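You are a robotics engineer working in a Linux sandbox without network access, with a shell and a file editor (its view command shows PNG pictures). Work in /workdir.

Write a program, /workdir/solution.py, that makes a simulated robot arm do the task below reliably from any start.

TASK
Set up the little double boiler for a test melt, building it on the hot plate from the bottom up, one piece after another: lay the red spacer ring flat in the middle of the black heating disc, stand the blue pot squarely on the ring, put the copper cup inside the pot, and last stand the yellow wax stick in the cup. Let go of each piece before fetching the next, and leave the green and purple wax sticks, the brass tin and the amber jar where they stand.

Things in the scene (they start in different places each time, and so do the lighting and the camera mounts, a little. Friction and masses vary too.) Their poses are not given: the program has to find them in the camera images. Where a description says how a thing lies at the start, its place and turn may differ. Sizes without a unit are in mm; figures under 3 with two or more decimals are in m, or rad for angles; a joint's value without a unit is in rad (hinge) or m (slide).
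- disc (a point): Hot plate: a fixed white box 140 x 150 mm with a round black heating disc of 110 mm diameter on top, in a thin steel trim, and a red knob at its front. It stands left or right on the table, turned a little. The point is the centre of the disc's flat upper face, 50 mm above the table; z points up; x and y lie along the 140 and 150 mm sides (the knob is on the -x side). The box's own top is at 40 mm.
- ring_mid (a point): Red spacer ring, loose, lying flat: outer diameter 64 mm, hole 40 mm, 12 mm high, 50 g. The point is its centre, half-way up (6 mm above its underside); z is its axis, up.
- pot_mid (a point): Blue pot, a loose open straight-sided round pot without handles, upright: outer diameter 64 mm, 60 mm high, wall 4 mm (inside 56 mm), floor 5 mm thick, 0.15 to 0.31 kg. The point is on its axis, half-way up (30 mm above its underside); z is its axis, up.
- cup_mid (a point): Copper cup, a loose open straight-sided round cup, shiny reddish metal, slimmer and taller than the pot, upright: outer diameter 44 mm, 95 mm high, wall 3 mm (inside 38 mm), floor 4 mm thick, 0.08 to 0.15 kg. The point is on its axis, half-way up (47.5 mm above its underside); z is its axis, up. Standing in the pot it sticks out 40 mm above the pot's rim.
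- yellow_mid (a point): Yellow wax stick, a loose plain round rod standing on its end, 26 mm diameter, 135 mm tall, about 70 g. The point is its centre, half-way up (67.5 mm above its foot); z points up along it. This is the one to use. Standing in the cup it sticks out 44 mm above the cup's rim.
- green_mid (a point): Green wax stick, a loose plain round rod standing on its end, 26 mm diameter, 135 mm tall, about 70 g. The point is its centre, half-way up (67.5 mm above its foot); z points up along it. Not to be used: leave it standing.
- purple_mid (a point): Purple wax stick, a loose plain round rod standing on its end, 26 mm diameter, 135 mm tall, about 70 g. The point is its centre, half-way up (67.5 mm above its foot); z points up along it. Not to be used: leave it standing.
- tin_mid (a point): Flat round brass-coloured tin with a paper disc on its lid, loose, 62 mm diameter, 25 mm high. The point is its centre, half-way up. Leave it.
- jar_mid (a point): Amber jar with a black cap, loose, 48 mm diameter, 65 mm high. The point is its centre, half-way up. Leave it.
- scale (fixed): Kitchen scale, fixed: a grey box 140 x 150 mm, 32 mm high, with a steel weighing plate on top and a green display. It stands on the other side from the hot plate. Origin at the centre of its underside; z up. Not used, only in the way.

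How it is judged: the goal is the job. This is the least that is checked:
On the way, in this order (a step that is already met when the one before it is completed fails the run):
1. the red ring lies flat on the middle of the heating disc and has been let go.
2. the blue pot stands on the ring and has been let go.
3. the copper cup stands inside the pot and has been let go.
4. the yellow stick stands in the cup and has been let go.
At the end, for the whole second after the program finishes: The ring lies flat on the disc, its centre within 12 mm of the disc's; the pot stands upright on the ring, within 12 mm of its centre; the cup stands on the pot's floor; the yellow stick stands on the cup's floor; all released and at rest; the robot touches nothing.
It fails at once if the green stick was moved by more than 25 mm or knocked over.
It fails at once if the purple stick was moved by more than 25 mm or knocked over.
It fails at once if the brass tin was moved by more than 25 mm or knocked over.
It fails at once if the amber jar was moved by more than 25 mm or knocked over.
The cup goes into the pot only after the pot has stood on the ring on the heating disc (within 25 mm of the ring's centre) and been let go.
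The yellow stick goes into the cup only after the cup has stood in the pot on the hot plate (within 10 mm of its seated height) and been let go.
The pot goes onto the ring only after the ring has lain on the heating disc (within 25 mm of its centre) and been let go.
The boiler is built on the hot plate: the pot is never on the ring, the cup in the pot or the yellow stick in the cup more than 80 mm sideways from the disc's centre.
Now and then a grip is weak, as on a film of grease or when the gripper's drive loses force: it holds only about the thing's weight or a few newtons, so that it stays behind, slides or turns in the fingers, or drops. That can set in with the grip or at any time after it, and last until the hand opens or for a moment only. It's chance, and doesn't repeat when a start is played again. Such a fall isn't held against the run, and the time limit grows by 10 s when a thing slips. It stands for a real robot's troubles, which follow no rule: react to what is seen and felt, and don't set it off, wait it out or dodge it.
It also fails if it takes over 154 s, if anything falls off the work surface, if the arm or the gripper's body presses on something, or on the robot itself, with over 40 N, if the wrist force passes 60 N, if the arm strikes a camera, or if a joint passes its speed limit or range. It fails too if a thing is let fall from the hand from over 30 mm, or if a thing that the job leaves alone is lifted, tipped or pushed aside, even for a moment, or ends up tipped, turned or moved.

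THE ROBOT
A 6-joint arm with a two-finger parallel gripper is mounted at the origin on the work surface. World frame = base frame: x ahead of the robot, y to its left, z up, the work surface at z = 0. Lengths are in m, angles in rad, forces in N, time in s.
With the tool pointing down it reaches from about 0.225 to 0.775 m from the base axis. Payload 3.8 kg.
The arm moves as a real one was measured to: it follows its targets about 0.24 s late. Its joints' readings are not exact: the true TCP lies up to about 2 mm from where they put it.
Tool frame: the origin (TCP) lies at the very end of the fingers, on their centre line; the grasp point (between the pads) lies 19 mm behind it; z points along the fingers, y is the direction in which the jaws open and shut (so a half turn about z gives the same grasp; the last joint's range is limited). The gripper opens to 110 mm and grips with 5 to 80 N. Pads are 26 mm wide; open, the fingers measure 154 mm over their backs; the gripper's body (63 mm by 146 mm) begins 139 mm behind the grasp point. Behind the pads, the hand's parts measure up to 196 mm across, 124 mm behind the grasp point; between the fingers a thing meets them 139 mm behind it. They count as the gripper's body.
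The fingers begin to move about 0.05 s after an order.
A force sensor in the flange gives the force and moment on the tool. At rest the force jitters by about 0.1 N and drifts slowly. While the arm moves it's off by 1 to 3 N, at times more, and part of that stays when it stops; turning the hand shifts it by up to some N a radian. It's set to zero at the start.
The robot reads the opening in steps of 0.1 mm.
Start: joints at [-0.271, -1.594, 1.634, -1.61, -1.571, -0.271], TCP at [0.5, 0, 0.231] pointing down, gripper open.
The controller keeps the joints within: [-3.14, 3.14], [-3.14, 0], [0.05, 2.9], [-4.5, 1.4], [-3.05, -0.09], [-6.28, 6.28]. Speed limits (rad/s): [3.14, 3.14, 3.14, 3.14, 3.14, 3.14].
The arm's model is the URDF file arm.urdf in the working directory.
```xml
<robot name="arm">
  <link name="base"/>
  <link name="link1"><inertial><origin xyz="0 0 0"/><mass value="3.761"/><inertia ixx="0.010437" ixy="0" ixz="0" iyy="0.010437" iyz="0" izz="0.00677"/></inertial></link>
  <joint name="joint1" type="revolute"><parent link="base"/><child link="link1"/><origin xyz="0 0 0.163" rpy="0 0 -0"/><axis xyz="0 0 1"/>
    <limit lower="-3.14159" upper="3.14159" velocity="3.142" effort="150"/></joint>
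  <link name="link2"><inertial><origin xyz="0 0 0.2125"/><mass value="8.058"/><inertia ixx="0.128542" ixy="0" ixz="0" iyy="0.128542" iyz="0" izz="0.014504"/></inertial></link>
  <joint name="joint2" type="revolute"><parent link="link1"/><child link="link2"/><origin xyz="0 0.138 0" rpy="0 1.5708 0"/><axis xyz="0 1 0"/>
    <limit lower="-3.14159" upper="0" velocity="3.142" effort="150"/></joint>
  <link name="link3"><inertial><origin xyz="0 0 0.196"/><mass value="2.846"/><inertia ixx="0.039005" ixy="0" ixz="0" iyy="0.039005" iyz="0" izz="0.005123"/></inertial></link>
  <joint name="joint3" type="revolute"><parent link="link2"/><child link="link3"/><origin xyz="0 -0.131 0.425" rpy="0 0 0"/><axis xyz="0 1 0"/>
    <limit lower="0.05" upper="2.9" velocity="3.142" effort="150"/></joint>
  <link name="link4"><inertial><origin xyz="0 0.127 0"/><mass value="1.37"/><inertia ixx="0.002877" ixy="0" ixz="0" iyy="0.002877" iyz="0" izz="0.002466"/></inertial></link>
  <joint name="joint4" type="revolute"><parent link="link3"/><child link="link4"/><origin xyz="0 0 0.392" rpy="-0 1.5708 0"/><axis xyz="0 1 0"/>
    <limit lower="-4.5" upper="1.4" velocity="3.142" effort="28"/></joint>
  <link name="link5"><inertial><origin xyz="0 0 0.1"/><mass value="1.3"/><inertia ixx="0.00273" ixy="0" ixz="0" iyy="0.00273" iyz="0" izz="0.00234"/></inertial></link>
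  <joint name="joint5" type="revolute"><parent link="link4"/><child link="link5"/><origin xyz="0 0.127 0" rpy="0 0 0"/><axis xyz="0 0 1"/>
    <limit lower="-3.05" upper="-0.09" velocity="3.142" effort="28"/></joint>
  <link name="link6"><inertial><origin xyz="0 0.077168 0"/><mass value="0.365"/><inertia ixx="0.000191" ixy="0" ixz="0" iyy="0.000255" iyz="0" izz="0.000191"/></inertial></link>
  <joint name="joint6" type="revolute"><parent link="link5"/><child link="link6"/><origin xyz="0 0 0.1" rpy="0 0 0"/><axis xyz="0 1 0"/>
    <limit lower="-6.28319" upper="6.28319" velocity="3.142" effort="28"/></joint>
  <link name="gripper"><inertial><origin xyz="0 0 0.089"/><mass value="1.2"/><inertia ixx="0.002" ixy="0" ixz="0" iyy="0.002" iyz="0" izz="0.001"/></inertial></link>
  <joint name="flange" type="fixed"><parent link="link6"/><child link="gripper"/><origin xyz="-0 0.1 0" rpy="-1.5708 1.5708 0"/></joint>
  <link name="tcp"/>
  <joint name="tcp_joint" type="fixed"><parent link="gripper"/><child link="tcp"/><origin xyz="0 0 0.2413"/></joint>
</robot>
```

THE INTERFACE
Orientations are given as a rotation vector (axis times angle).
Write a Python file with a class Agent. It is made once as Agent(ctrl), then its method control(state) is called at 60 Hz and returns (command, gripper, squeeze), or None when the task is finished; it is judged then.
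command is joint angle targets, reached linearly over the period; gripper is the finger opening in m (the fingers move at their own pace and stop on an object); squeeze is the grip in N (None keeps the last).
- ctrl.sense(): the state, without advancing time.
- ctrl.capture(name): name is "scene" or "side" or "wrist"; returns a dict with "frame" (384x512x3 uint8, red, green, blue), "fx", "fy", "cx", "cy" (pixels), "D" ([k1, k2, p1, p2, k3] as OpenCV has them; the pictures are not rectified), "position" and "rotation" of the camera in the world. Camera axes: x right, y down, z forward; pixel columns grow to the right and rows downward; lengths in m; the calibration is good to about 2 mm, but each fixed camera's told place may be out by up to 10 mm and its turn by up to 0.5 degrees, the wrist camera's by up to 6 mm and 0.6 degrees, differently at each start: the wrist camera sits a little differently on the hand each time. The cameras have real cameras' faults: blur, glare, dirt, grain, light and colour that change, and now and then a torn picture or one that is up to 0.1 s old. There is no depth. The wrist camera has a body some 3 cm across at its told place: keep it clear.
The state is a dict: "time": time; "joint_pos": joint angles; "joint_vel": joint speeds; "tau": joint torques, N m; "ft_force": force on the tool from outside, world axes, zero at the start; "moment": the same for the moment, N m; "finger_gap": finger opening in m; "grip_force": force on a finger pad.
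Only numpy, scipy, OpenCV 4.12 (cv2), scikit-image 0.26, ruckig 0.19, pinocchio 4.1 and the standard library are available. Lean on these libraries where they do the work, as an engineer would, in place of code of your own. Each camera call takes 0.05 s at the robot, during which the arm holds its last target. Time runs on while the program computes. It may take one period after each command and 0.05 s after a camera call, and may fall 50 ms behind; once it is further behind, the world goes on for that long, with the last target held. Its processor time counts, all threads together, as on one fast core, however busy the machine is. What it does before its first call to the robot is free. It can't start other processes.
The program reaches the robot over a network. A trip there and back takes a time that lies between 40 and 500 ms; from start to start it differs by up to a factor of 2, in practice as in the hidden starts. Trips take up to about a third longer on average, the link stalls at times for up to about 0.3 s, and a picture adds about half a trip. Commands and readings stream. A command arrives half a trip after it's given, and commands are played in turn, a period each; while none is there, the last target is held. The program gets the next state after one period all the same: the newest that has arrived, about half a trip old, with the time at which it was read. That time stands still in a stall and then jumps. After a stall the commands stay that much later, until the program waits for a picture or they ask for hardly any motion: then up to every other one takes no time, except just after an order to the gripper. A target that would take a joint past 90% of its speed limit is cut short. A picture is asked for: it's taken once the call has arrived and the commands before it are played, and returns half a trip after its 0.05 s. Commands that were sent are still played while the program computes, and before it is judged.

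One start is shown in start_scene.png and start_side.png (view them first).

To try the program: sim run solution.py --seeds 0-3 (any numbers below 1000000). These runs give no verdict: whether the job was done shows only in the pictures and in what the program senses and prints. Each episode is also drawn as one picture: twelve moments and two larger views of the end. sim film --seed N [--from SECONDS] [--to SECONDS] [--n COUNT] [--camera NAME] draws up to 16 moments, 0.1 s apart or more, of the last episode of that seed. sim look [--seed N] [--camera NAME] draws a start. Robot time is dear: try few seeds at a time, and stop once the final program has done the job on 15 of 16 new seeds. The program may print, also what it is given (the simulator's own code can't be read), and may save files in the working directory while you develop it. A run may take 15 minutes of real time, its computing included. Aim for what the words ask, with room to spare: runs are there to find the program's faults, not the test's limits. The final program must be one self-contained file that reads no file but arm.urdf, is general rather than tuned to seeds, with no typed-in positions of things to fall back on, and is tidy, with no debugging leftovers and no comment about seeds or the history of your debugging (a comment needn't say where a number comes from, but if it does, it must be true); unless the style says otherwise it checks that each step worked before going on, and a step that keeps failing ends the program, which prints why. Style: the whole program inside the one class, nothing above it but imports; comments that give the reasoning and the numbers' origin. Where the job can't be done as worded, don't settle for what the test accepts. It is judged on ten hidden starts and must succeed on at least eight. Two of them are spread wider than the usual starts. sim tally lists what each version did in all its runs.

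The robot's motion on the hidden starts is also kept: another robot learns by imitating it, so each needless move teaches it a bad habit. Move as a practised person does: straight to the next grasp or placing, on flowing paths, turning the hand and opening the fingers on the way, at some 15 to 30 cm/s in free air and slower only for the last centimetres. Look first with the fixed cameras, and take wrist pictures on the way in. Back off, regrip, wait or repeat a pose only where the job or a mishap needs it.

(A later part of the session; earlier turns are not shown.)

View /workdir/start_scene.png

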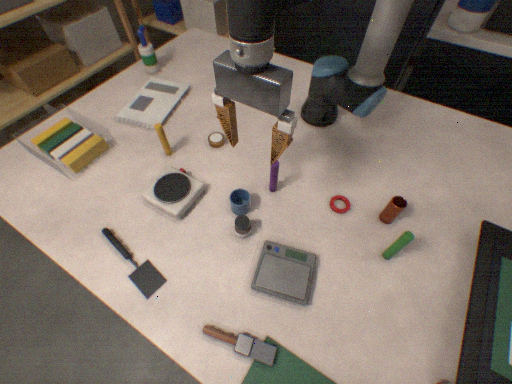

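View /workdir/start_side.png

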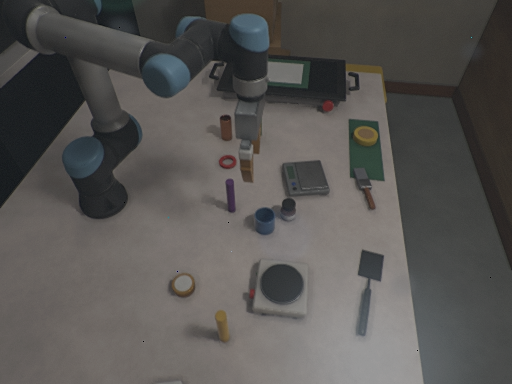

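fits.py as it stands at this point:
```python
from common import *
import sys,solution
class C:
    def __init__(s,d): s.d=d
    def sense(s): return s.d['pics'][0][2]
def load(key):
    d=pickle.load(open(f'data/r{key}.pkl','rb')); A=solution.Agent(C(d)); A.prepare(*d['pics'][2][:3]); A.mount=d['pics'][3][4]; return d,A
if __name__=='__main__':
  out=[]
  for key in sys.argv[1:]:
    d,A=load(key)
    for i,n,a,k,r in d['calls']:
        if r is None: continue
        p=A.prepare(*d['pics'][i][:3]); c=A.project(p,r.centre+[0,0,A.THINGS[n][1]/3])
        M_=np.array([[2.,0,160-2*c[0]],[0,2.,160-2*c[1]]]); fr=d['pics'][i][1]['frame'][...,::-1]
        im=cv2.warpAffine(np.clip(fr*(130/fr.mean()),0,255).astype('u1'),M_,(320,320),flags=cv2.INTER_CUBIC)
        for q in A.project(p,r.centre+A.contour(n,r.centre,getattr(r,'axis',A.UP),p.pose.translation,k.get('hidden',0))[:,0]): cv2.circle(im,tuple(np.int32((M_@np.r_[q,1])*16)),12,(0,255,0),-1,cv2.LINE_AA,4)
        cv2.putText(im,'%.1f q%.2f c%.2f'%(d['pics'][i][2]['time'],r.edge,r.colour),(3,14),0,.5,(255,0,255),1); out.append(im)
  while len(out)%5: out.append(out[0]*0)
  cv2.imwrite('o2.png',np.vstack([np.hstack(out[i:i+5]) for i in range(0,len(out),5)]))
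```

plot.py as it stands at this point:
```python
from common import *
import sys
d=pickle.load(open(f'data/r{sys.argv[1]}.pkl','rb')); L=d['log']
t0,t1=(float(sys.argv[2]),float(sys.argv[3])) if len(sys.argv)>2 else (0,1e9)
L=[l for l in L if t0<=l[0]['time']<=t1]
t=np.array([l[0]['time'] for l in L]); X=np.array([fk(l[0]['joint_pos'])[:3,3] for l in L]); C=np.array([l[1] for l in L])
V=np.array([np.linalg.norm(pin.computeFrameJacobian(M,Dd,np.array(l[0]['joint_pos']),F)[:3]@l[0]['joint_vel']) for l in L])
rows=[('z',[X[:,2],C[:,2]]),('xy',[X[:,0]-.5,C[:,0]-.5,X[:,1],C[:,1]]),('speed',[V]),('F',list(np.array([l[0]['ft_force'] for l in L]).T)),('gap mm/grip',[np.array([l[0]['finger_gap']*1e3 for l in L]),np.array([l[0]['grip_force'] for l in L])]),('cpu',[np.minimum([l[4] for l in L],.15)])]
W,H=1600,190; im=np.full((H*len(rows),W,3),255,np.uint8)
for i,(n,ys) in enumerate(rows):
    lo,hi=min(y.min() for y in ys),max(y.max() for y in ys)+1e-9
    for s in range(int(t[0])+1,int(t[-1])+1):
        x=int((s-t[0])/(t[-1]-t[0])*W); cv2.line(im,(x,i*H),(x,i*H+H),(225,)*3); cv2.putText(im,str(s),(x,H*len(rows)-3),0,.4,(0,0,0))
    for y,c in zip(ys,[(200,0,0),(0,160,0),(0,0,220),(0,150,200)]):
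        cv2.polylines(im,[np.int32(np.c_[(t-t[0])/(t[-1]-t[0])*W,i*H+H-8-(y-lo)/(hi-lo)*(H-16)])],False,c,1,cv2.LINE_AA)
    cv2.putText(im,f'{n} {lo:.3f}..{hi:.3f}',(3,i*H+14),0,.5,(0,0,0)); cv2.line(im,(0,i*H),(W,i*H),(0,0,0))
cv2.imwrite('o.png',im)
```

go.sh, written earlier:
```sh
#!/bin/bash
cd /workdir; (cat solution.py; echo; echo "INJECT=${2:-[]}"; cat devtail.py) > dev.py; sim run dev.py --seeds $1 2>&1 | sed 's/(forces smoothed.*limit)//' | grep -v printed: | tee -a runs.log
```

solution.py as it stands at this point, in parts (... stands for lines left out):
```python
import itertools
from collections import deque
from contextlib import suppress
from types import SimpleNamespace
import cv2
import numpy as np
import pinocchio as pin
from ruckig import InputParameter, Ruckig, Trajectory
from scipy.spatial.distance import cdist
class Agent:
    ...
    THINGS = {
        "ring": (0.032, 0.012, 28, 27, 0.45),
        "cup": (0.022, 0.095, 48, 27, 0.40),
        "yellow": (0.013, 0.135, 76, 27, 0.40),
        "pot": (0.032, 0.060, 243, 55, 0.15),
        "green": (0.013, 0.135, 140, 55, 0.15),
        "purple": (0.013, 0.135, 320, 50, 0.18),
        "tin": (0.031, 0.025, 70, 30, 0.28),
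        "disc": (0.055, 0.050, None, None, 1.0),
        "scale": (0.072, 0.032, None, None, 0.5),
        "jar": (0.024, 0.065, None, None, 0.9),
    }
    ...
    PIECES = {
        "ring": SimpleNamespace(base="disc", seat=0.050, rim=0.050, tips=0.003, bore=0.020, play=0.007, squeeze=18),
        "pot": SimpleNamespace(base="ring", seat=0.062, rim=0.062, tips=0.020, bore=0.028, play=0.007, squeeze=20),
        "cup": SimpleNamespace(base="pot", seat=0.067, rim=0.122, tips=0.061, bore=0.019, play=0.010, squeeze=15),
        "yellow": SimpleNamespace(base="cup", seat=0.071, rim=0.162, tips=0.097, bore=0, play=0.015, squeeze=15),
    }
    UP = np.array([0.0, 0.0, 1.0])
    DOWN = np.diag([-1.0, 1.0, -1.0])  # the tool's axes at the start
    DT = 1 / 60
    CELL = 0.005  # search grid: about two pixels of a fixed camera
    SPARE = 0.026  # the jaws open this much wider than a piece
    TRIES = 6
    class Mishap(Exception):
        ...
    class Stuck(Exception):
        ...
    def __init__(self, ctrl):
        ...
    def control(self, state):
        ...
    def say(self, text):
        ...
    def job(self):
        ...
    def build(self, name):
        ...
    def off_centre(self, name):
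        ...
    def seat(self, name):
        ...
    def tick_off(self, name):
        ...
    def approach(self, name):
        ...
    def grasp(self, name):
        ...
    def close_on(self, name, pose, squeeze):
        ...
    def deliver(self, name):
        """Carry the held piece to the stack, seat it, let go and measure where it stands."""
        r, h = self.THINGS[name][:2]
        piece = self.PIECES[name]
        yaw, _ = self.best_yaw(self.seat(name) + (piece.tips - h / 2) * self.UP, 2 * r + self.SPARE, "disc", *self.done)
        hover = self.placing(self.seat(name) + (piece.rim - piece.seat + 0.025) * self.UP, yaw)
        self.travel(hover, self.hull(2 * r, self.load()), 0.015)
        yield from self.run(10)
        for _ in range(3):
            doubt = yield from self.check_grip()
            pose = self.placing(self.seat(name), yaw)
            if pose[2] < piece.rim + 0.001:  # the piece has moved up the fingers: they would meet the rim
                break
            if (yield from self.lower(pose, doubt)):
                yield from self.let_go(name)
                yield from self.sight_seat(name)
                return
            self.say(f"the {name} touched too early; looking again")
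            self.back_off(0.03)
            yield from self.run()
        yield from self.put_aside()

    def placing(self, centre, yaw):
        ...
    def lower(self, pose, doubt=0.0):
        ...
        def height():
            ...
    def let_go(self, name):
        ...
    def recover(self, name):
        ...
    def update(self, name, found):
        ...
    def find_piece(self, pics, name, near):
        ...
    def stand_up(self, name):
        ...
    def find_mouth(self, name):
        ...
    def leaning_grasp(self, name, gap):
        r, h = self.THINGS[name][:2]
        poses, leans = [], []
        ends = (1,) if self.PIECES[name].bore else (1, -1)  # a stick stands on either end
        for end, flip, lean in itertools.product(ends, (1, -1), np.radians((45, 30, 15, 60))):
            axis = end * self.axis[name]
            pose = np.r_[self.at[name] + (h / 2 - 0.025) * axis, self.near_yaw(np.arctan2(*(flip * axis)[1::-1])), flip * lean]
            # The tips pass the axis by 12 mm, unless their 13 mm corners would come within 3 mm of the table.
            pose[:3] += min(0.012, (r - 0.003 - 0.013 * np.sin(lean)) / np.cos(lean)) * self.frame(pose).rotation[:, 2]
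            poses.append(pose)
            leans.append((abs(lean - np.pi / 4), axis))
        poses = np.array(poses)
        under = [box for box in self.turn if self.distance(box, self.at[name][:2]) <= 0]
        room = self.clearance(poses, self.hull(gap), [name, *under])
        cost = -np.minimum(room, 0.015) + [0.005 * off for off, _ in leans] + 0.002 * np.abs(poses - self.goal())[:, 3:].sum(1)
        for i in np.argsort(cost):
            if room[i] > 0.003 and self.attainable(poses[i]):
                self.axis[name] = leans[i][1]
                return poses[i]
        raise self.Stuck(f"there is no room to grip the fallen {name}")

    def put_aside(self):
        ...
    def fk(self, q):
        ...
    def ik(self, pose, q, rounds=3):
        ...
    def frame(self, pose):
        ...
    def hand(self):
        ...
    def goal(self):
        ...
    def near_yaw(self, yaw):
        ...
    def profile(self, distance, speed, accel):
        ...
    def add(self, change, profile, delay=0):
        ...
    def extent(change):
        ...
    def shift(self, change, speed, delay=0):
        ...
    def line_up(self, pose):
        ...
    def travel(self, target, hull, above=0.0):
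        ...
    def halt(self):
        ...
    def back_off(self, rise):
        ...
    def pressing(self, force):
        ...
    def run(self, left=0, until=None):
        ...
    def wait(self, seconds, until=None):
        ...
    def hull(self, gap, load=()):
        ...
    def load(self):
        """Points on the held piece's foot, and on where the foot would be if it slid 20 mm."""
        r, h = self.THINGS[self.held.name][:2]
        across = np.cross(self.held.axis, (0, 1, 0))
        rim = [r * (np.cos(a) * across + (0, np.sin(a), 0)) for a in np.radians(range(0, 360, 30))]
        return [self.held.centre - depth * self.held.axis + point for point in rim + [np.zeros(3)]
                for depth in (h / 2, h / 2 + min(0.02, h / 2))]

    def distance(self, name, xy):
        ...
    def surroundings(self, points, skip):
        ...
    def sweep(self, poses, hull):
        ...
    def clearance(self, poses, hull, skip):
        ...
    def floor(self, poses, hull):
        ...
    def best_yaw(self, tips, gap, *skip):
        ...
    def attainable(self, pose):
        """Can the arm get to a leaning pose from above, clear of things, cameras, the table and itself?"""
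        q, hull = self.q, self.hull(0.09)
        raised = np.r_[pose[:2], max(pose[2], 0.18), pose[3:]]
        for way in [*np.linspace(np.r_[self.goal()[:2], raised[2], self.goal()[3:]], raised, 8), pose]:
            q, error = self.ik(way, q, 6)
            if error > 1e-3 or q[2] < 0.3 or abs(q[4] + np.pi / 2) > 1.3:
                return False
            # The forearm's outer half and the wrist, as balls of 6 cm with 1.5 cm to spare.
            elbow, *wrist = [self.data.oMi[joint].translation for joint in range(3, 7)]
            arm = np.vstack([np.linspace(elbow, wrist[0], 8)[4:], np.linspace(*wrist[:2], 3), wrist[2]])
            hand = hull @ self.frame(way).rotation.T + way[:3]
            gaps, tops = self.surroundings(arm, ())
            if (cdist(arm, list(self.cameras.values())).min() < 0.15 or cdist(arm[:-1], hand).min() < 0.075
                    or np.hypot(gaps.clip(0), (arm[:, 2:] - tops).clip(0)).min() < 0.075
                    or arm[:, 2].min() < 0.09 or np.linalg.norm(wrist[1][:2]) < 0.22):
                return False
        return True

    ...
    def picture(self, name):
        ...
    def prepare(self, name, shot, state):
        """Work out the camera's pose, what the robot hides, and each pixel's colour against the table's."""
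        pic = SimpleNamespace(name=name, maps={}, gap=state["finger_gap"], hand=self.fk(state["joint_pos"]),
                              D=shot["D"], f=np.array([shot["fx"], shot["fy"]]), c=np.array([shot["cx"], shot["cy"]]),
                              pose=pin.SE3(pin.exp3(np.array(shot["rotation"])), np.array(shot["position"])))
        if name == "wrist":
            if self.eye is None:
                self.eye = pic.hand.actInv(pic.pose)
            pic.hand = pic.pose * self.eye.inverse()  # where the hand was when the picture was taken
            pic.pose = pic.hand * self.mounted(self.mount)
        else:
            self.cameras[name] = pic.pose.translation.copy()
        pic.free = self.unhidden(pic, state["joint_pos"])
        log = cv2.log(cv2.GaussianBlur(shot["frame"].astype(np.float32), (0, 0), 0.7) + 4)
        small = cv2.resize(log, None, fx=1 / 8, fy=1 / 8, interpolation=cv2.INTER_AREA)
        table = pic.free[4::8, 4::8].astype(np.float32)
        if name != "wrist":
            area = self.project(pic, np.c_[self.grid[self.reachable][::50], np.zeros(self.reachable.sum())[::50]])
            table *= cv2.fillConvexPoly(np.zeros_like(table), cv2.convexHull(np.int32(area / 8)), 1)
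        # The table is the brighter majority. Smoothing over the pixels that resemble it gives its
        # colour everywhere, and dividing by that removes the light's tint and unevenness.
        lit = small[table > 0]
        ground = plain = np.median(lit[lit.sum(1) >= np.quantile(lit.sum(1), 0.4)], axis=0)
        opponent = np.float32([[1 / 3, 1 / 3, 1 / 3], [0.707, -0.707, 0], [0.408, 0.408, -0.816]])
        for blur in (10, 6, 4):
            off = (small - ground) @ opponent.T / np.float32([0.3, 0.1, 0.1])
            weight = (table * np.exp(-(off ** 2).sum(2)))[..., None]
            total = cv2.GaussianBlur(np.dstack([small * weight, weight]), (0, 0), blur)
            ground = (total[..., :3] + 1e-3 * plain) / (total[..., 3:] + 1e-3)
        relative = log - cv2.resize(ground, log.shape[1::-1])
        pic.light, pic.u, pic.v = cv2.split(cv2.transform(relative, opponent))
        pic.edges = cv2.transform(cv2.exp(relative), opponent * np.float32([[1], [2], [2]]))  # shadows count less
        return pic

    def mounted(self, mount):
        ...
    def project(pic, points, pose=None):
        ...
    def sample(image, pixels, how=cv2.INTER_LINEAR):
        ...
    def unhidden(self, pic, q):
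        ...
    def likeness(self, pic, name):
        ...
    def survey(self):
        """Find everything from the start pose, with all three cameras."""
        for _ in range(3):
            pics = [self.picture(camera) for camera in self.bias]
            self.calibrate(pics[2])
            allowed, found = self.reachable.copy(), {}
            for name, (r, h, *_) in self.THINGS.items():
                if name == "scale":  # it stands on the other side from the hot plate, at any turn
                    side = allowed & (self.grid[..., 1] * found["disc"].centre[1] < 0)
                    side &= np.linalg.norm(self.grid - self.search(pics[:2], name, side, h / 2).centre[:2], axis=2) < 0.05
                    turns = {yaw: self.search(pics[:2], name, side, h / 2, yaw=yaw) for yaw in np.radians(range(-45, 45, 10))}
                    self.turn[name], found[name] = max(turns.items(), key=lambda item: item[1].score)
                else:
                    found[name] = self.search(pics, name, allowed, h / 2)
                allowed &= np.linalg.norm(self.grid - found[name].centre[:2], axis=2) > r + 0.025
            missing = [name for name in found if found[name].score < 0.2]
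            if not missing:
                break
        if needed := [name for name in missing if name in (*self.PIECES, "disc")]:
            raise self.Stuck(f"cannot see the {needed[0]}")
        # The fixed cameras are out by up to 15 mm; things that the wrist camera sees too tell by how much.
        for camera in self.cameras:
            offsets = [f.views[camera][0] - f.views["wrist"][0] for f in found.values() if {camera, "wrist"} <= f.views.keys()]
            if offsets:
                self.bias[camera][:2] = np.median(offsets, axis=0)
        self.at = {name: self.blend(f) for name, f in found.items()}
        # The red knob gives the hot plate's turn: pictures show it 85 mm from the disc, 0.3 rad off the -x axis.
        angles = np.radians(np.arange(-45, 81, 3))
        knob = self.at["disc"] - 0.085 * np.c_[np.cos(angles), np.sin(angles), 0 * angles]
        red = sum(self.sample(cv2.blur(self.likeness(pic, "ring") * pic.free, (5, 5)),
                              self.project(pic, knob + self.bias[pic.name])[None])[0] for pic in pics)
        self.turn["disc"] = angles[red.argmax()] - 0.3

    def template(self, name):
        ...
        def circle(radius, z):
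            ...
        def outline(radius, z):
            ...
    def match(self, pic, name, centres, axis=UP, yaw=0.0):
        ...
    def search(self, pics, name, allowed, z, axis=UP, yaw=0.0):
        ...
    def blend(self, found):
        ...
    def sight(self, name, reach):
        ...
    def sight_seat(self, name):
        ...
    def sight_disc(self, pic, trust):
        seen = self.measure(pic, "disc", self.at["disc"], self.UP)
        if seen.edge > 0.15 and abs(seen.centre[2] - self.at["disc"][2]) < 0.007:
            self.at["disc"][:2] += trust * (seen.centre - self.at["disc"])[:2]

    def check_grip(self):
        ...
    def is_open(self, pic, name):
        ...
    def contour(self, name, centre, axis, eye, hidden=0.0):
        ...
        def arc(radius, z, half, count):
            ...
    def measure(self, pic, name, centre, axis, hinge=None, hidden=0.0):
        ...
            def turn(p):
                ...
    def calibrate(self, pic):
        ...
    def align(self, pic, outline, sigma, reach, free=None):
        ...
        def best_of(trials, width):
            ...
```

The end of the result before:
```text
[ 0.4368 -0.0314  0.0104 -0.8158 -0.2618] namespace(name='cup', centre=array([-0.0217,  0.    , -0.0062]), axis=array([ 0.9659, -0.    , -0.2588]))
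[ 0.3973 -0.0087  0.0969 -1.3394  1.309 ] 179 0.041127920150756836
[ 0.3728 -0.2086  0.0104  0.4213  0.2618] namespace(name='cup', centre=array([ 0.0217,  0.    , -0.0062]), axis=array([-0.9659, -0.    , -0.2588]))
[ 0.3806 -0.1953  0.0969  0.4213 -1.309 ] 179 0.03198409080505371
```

```bash
cd /workdir; ./go.sh 6-8 "[('cup',0.9,20,.004),('yellow',0.9,20,.004)]"
```

```text
seed 6: ran (25.46 s, 1.29 s of it while the program computed)
  peaks : {'wrist_N': 10.19, 'joint_speed': 0.35}
      6.2 s: the ring is in place, 1 mm off centre
     12.7 s: the pot is in place, 3 mm off centre
       [dev] 18.37 grip force LOW 2.0 gap 43.8
       [dev] injected cup 18.43
     18.8 s: the cup slipped out of the fingers
       [dev] 18.75 grip force end 0.0 gap 33.8
     20.6 s: the cup is on its side at [ 0.315 -0.19   0.022]
    open? -0.038656414 0.054348618 0.033508927 -0.7024387 0.14414005
     22.9 s: giving up: there is no room to grip the fallen cup
    KEY 862759i pics 17 r33/90/-2 d22/39/1 r31/87/-2 r35/100/-1 d31/64/1 p26/85/0 p19/42/7 p15/67/-0 c30/75/-1 c32/83/-3
seed 7: ran (76.9 s, 2.1 s of it while the program computed)
  peaks : {'wrist_N': 40.26, 'joint_speed': 0.38}
      7.7 s: the ring is in place, 4 mm off centre
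     12.2 s: the pot has slid 33 mm and turned 3 degrees
     13.0 s: the pot is in place, 3 mm off centre
       [dev] 18.57 grip force LOW 1.0 gap 43.1
       [dev] injected cup 18.77
     19.0 s: the cup slipped out of the fingers
       [dev] 18.96 grip force end 0.0 gap 33.8
     21.3 s: the cup is on its side at [0.397 0.318 0.022]
    open? 0.031837285 0.05327508 0.014479756 -1.113128 0.06193711
     31.8 s: the cup is stood down at [0.4   0.31  0.048]
     40.3 s: the cup is in place, 1 mm off centre
       [dev] 45.06 grip force LOW 0.1 gap 25.2
       [dev] injected yellow 45.14
     45.4 s: the yellow slipped out of the fingers
       [dev] 45.44 grip force end 0.0 gap 13.2
     48.0 s: the yellow is on its side at [ 0.641 -0.435  0.013]
     67.1 s: the yellow is stood down at [ 0.52  -0.35   0.068]
     74.2 s: the yellow is in place, 2 mm off centre
     74.2 s: the boiler is built
    KEY 853334i pics 40 r42/100/-3 d27/43/10 r42/87/-3 r47/100/-0 d30/69/4 p27/95/0 p28/29/-3 p27/51/2 c32/75/1 c36/100/-2 c31/99/-2 c22/70/0 c33/80/1 c30/33/2 c29/56/2 y32/91/-3 y35/100/0 y33/70/3 y32/87/-4 y36/55/-4 y37/64/-1
seed 8: ran (65.21 s, 1.83 s of it while the program computed)
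  peaks : {'wrist_N': 9.6, 'joint_speed': 0.49}
       [dev] 3.73 grip force LOW 8.1 gap 60.6
       [dev] 7.18 grip force end 7.0 gap 61.5
      7.5 s: the ring is in place, 2 mm off centre
     14.0 s: the pot is in place, 2 mm off centre
       [dev] 19.18 grip force LOW 7.4 gap 42.1
       [dev] injected cup 19.39
     19.6 s: the cup slipped out of the fingers
       [dev] 19.57 grip force end 0.0 gap 31.0
     21.2 s: the cup is on its side at [ 0.503 -0.102  0.022]
    open? 0.25737697 0.25737697 0.28843844 -1.8848855 0.119843714
     31.3 s: the cup is stood down at [ 0.52  -0.11   0.048]
     38.7 s: the cup is in place, 0 mm off centre
       [dev] 42.80 grip force LOW 0.1 gap 25.2
       [dev] injected yellow 43.0
     43.2 s: the yellow slipped out of the fingers
       [dev] 43.18 grip force end 0.0 gap 13.2
     45.5 s: the yellow is on its side at [0.426 0.233 0.013]
     46.7 s: the cup is in place, 1 mm off centre
     54.9 s: the yellow is stood down at [0.34  0.25  0.068]
     62.6 s: the yellow is in place, 1 mm off centre
     62.6 s: the boiler is built
    KEY 895763i pics 38 r41/100/-2 d35/52/4 r36/87/-1 r41/99/0 d36/67/2 p27/92/0 p25/44/-0 p20/67/1 c33/77/1 c34/96/-3 c34/98/-1 c30/51/1 c32/79/1 c27/33/0 c33/53/0 y31/67/-2 c35/65/0 y35/99/-3 y45/70/0 y32/77/-2 y29/42/-1 y29/61/-1
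seed 6 drawn, picture: /workdir/pics/film_22_6.png
seed 7 drawn, picture: /workdir/pics/film_22_7.png
seed 8 drawn, picture: /workdir/pics/film_22_8.png
3 run
```

```bash
cd /workdir; python fits.py 862759i 853334i; python plot.py 853334i 8 14; cp o2.png o3.png;  python fits.py 895763i
```

View /workdir/o3.png

View /workdir/o2.png

View /workdir/pics/film_22_7.png

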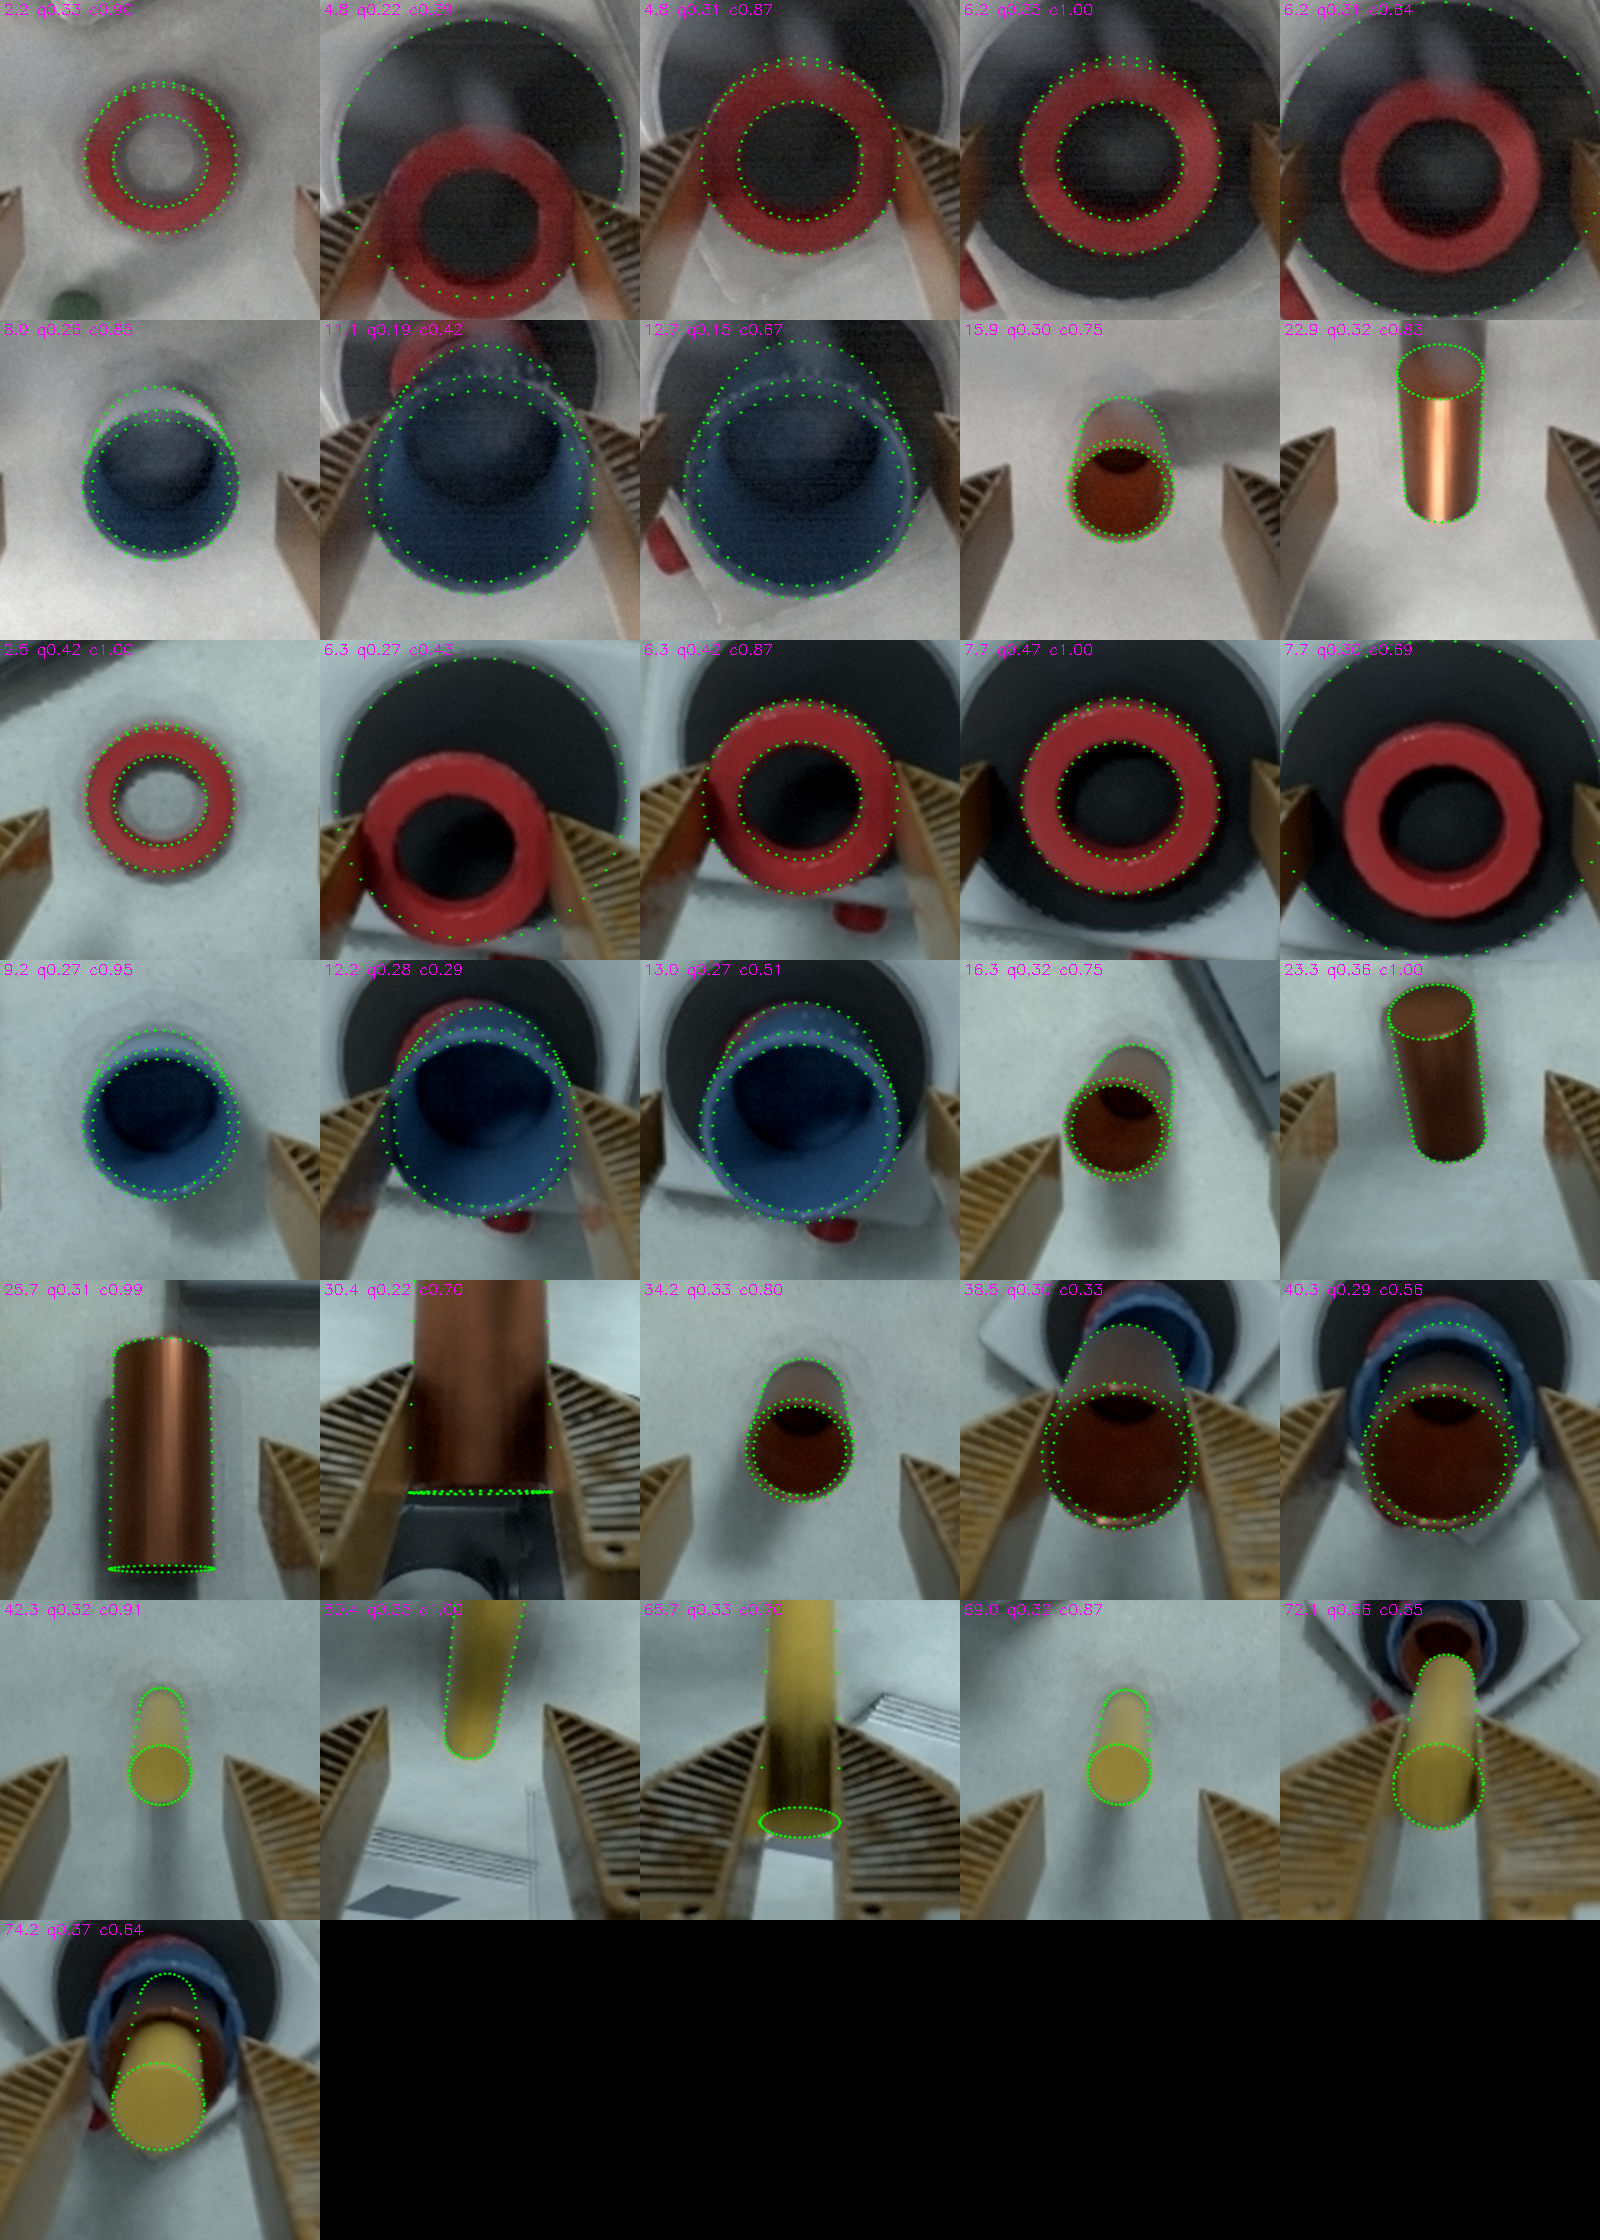

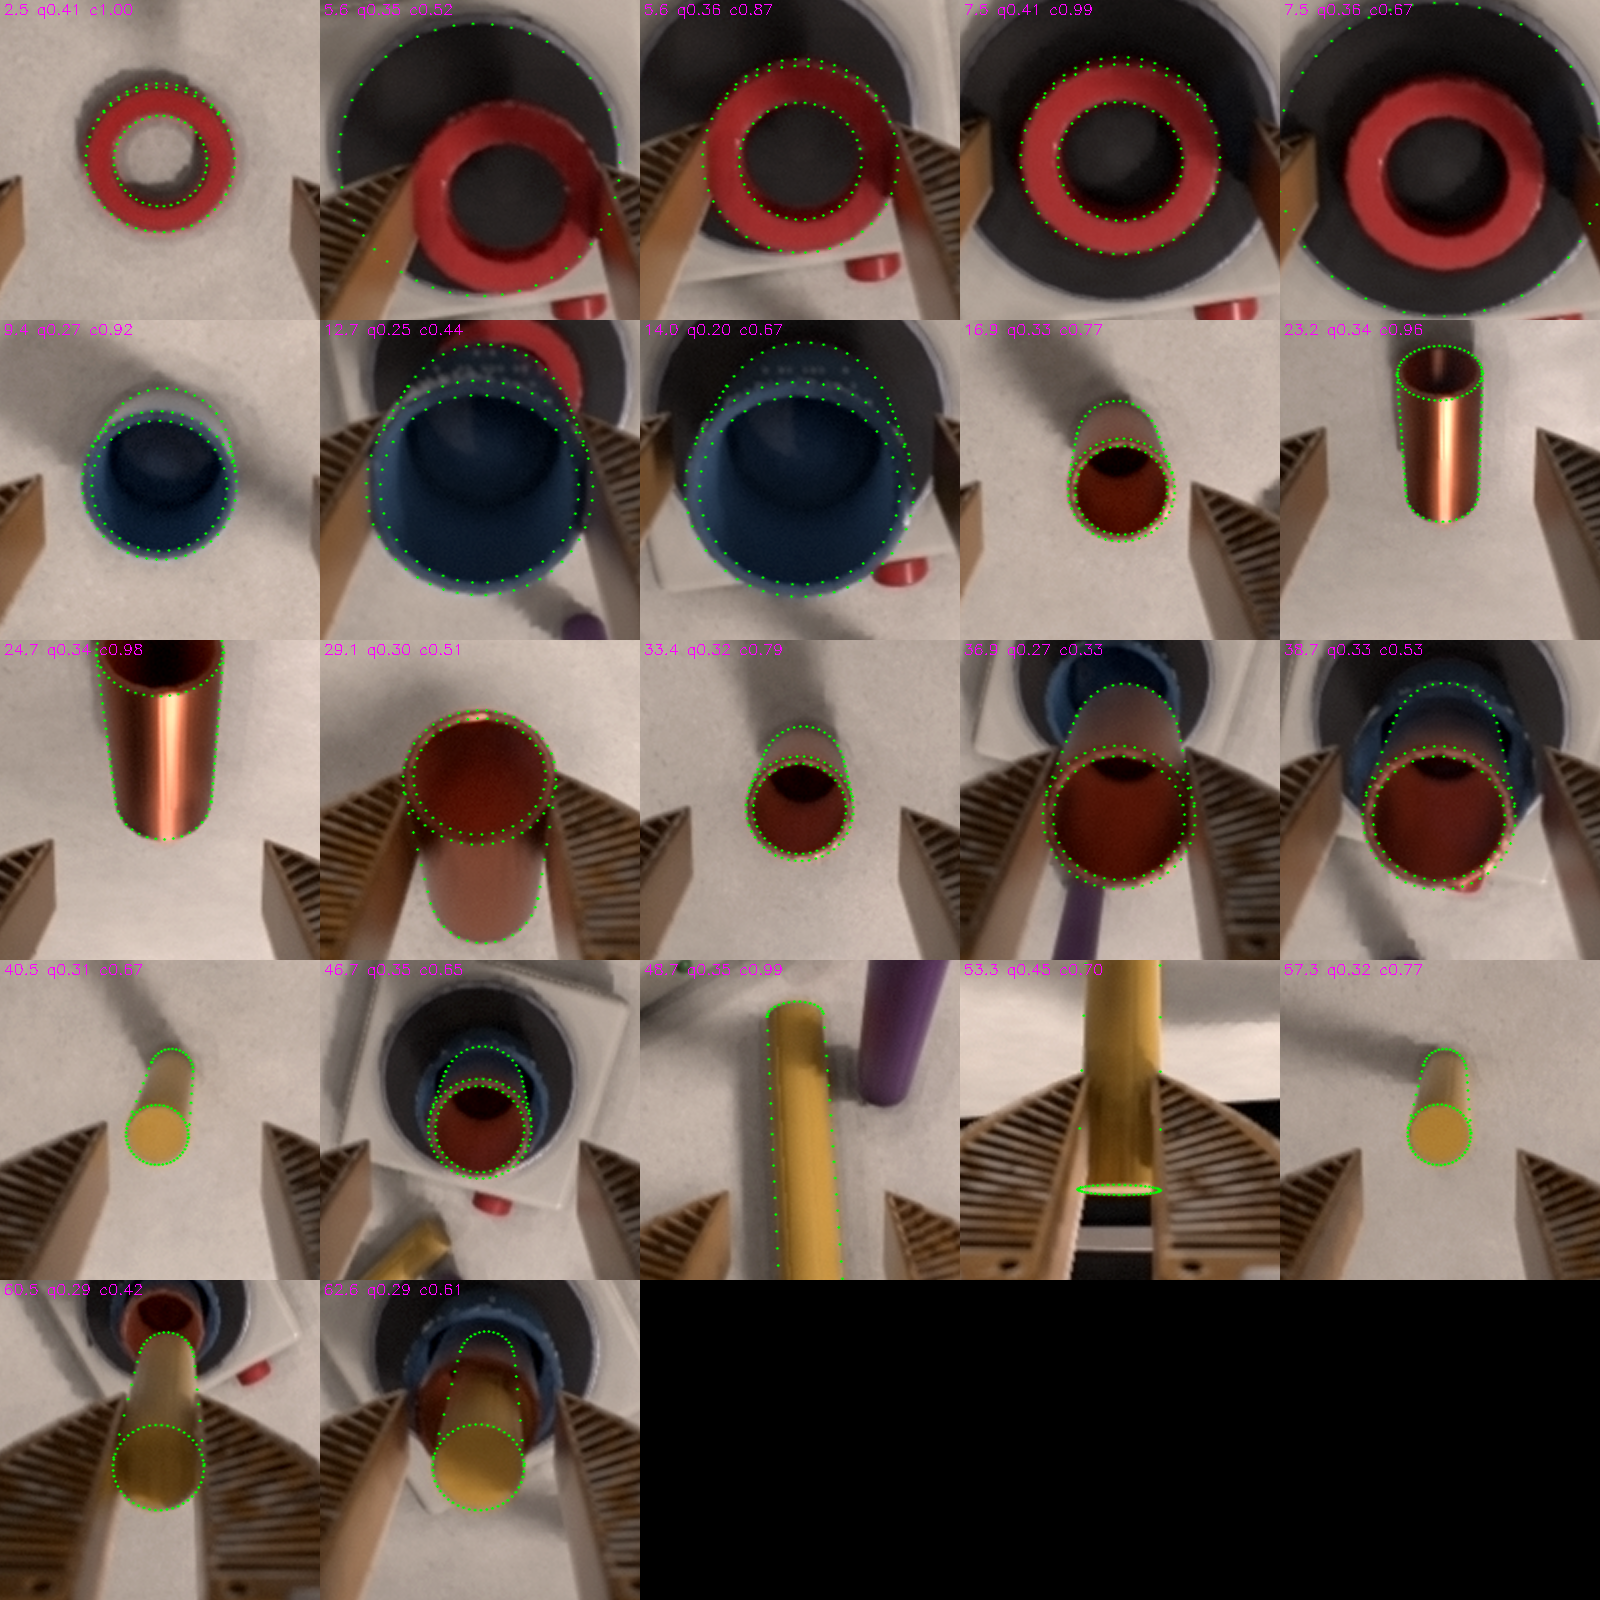

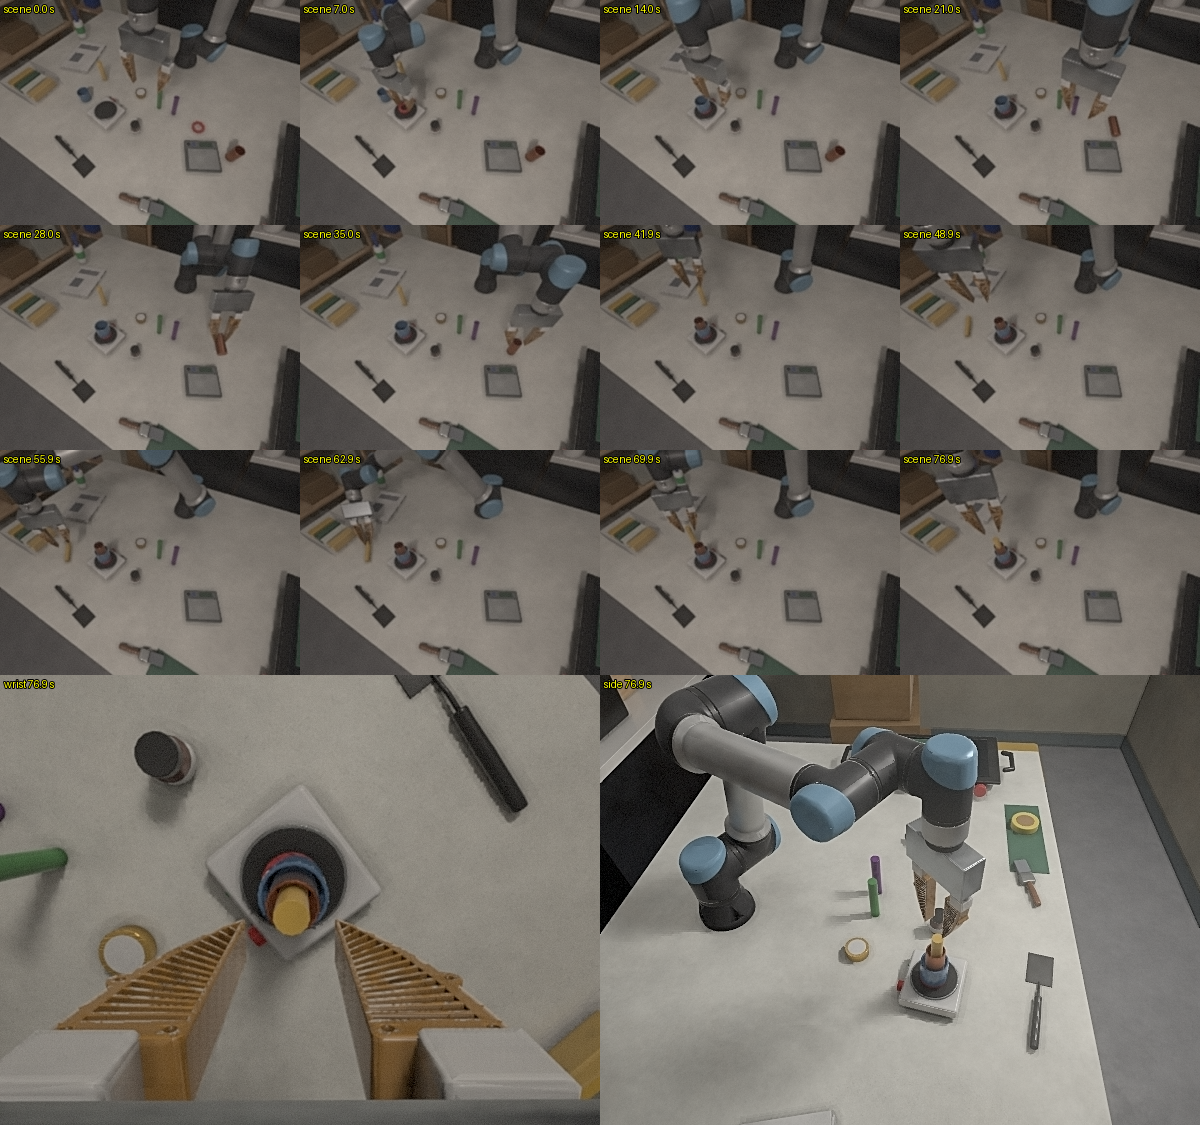

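```bash
cd /workdir; python - <<'E'
s=open('solution.py').read()
def rep(a,b):
    global s
    assert s.count(a)==1,(s.count(a),a)
    s=s.replace(a,b)
rep("""        if seen.edge > 0.15 and abs(seen.centre[2] - self.at["disc"][2]) < 0.007:
            self.at["disc"][:2] += trust * (seen.centre - self.at["disc"])[:2]
""","""        ray = seen.centre + 0.025 * self.UP - pic.pose.translation
        if seen.edge > 0.15 and seen.colour > 0.2:  # the trim blurs its size, so go by its known height
            face = pic.pose.translation + ray * (0.05 - pic.pose.translation[2]) / ray[2]
            self.at["disc"][:2] += trust * (face - self.at["disc"])[:2]
""")
rep("""        # The red knob gives""","""        self.sight_disc(pics[2], 1)
        # The red knob gives""")
rep("or arm[:, 2].min() < 0.09 or np.linalg.norm(wrist[1][:2]) < 0.22):","or arm[:, 2].min() < 0.09 or hand[:, 2].min() < 0 or np.linalg.norm(wrist[1][:2]) < 0.17):")
rep("""            elbow, *wrist = [self.data.oMi[joint].translation for joint in range(3, 7)]
            arm = np.vstack([np.linspace(elbow, wrist[0], 8)[4:], np.linspace(*wrist[:2], 3), wrist[2]])
""","""            hub, shoulder, elbow, *wrist = [self.data.oMi[joint].translation for joint in range(1, 7)]
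            arm = np.vstack([hub, shoulder, np.linspace(elbow, wrist[0], 8)[4:], np.linspace(*wrist[:2], 3), wrist[2]])
""")
rep("# The forearm's outer half and the wrist,","# The shoulder, the forearm's outer half and the wrist,")
rep("(45, 30, 15, 60)","(45, 30, 60, 18, 10)")
rep("(piece.rim - piece.seat + 0.025) * self.UP, yaw)","(piece.rim - piece.seat + max(h - piece.tips, 0.025)) * self.UP, yaw)")
rep("""        hover = self.placing(""","""        # Arrive high enough for a piece that has slid to the very fingertips.
        hover = self.placing(""")
rep("if it slid 20 mm","if it slid 25 mm"); rep("min(0.02, h / 2)","min(0.025, h / 2)")
rep("cv2.transform(cv2.exp(relative), opponent * np.float32([[1], [2], [2]]))","cv2.transform(cv2.exp(self.G * relative), opponent * np.float32([[1], [2], [2]]) * self.K)")
rep("    TRIES = 6\n","    TRIES = 6\n    G = K = 1\n")
open('solution.py','w').write(s)
E
cat > t6.py <<'E'
from fits import *
import glob,collections
rng=np.random.default_rng(0)
keys=[k for k in (f[6:-4] for f in glob.glob('data/r*.pkl')) if k not in('860155','864679')]
for G,K in ((1,1),(.6,1.2),(.35,1.6)):
  S=collections.defaultdict(list)
  for key in keys:
    d,A=load(key); A.G,A.K=G,K
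    for i,n,a,k,r in d['calls']:
        if n=='disc' or r.axis[2]<.9: continue
        p=A.prepare(*d['pics'][i][:3]); ax=r.axis
        m=A.measure(p,n,r.centre,ax,*a[2:])
        e=[np.linalg.norm((A.measure(p,n,m.centre+rng.uniform(-1,1,3)*(.003,.003,.003),ax,*a[2:]).centre-m.centre)[:2]) for _ in range(3)]
        f=[]
        for _ in range(3):
            an=rng.uniform(0,7); w=A.measure(p,n,m.centre+.015*np.r_[np.cos(an),np.sin(an),0],ax,*a[2:])
            if np.linalg.norm((w.centre-m.centre)[:2])>.004: f.append(w.edge)
        S[n].append((m.edge,max(f+[0]),m.edge-max(f+[0]),max(e)*1e3,(m.centre-r.centre)[2]*1e3))
  print(G,K)
  for n,v in S.items(): print('  ',n,len(v),np.quantile(v,[0,.5,1],axis=0).T.round(2).tolist())
E
python t6.py; python plot.py 853334i 44 70
```

View /workdir/o.png

```text
1 1
   ring 22 [[0.3, 0.39, 0.47], [0.0, 0.12, 0.28], [0.1, 0.25, 0.33], [0.1, 0.21, 0.41], [-2.29, -0.25, 0.52]]
   pot 24 [[0.15, 0.27, 0.41], [0.0, 0.1, 0.24], [0.07, 0.14, 0.34], [0.04, 0.11, 0.24], [-0.04, 0.0, 0.91]]
   cup 22 [[0.19, 0.3, 0.35], [0.0, 0.0, 0.2], [0.07, 0.28, 0.35], [0.06, 0.2, 6.92], [-0.57, 0.0, 0.6]]
   yellow 19 [[0.22, 0.32, 0.45], [0.0, 0.09, 0.46], [-0.0, 0.19, 0.34], [0.12, 0.42, 5.35], [-3.5, -0.71, 0.07]]
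0.6 1.2
   ring 22 [[0.28, 0.37, 0.44], [0.0, 0.12, 0.24], [0.17, 0.25, 0.33], [0.06, 0.21, 1.8], [-3.28, -1.05, 2.08]]
   pot 24 [[0.15, 0.27, 0.41], [0.0, 0.06, 0.3], [0.09, 0.17, 0.33], [0.05, 0.13, 0.3], [-1.52, -0.24, 0.48]]
   cup 22 [[0.22, 0.32, 0.38], [0.0, 0.04, 0.22], [0.09, 0.25, 0.38], [0.06, 0.15, 6.8], [-2.46, -0.67, 1.4]]
   yellow 19 [[0.22, 0.29, 0.43], [0.0, 0.13, 0.47], [-0.04, 0.23, 0.29], [0.13, 0.38, 1.26], [-5.16, -1.6, 1.19]]
0.35 1.6
   ring 22 [[0.27, 0.35, 0.44], [0.05, 0.12, 0.21], [0.14, 0.23, 0.29], [0.07, 0.21, 0.41], [-4.44, -0.85, 5.86]]
   pot 24 [[0.15, 0.28, 0.41], [0.0, 0.1, 0.26], [0.04, 0.15, 0.41], [0.04, 0.13, 0.72], [-2.07, -0.53, 0.55]]
   cup 22 [[0.23, 0.33, 0.38], [0.0, 0.0, 0.25], [0.11, 0.29, 0.38], [0.07, 0.19, 0.58], [-4.82, -1.17, 0.73]]
   yellow 19 [[0.21, 0.29, 0.42], [0.0, 0.12, 0.46], [-0.04, 0.18, 0.29], [0.2, 0.54, 6.72], [-5.64, -1.58, 4.31]]
```

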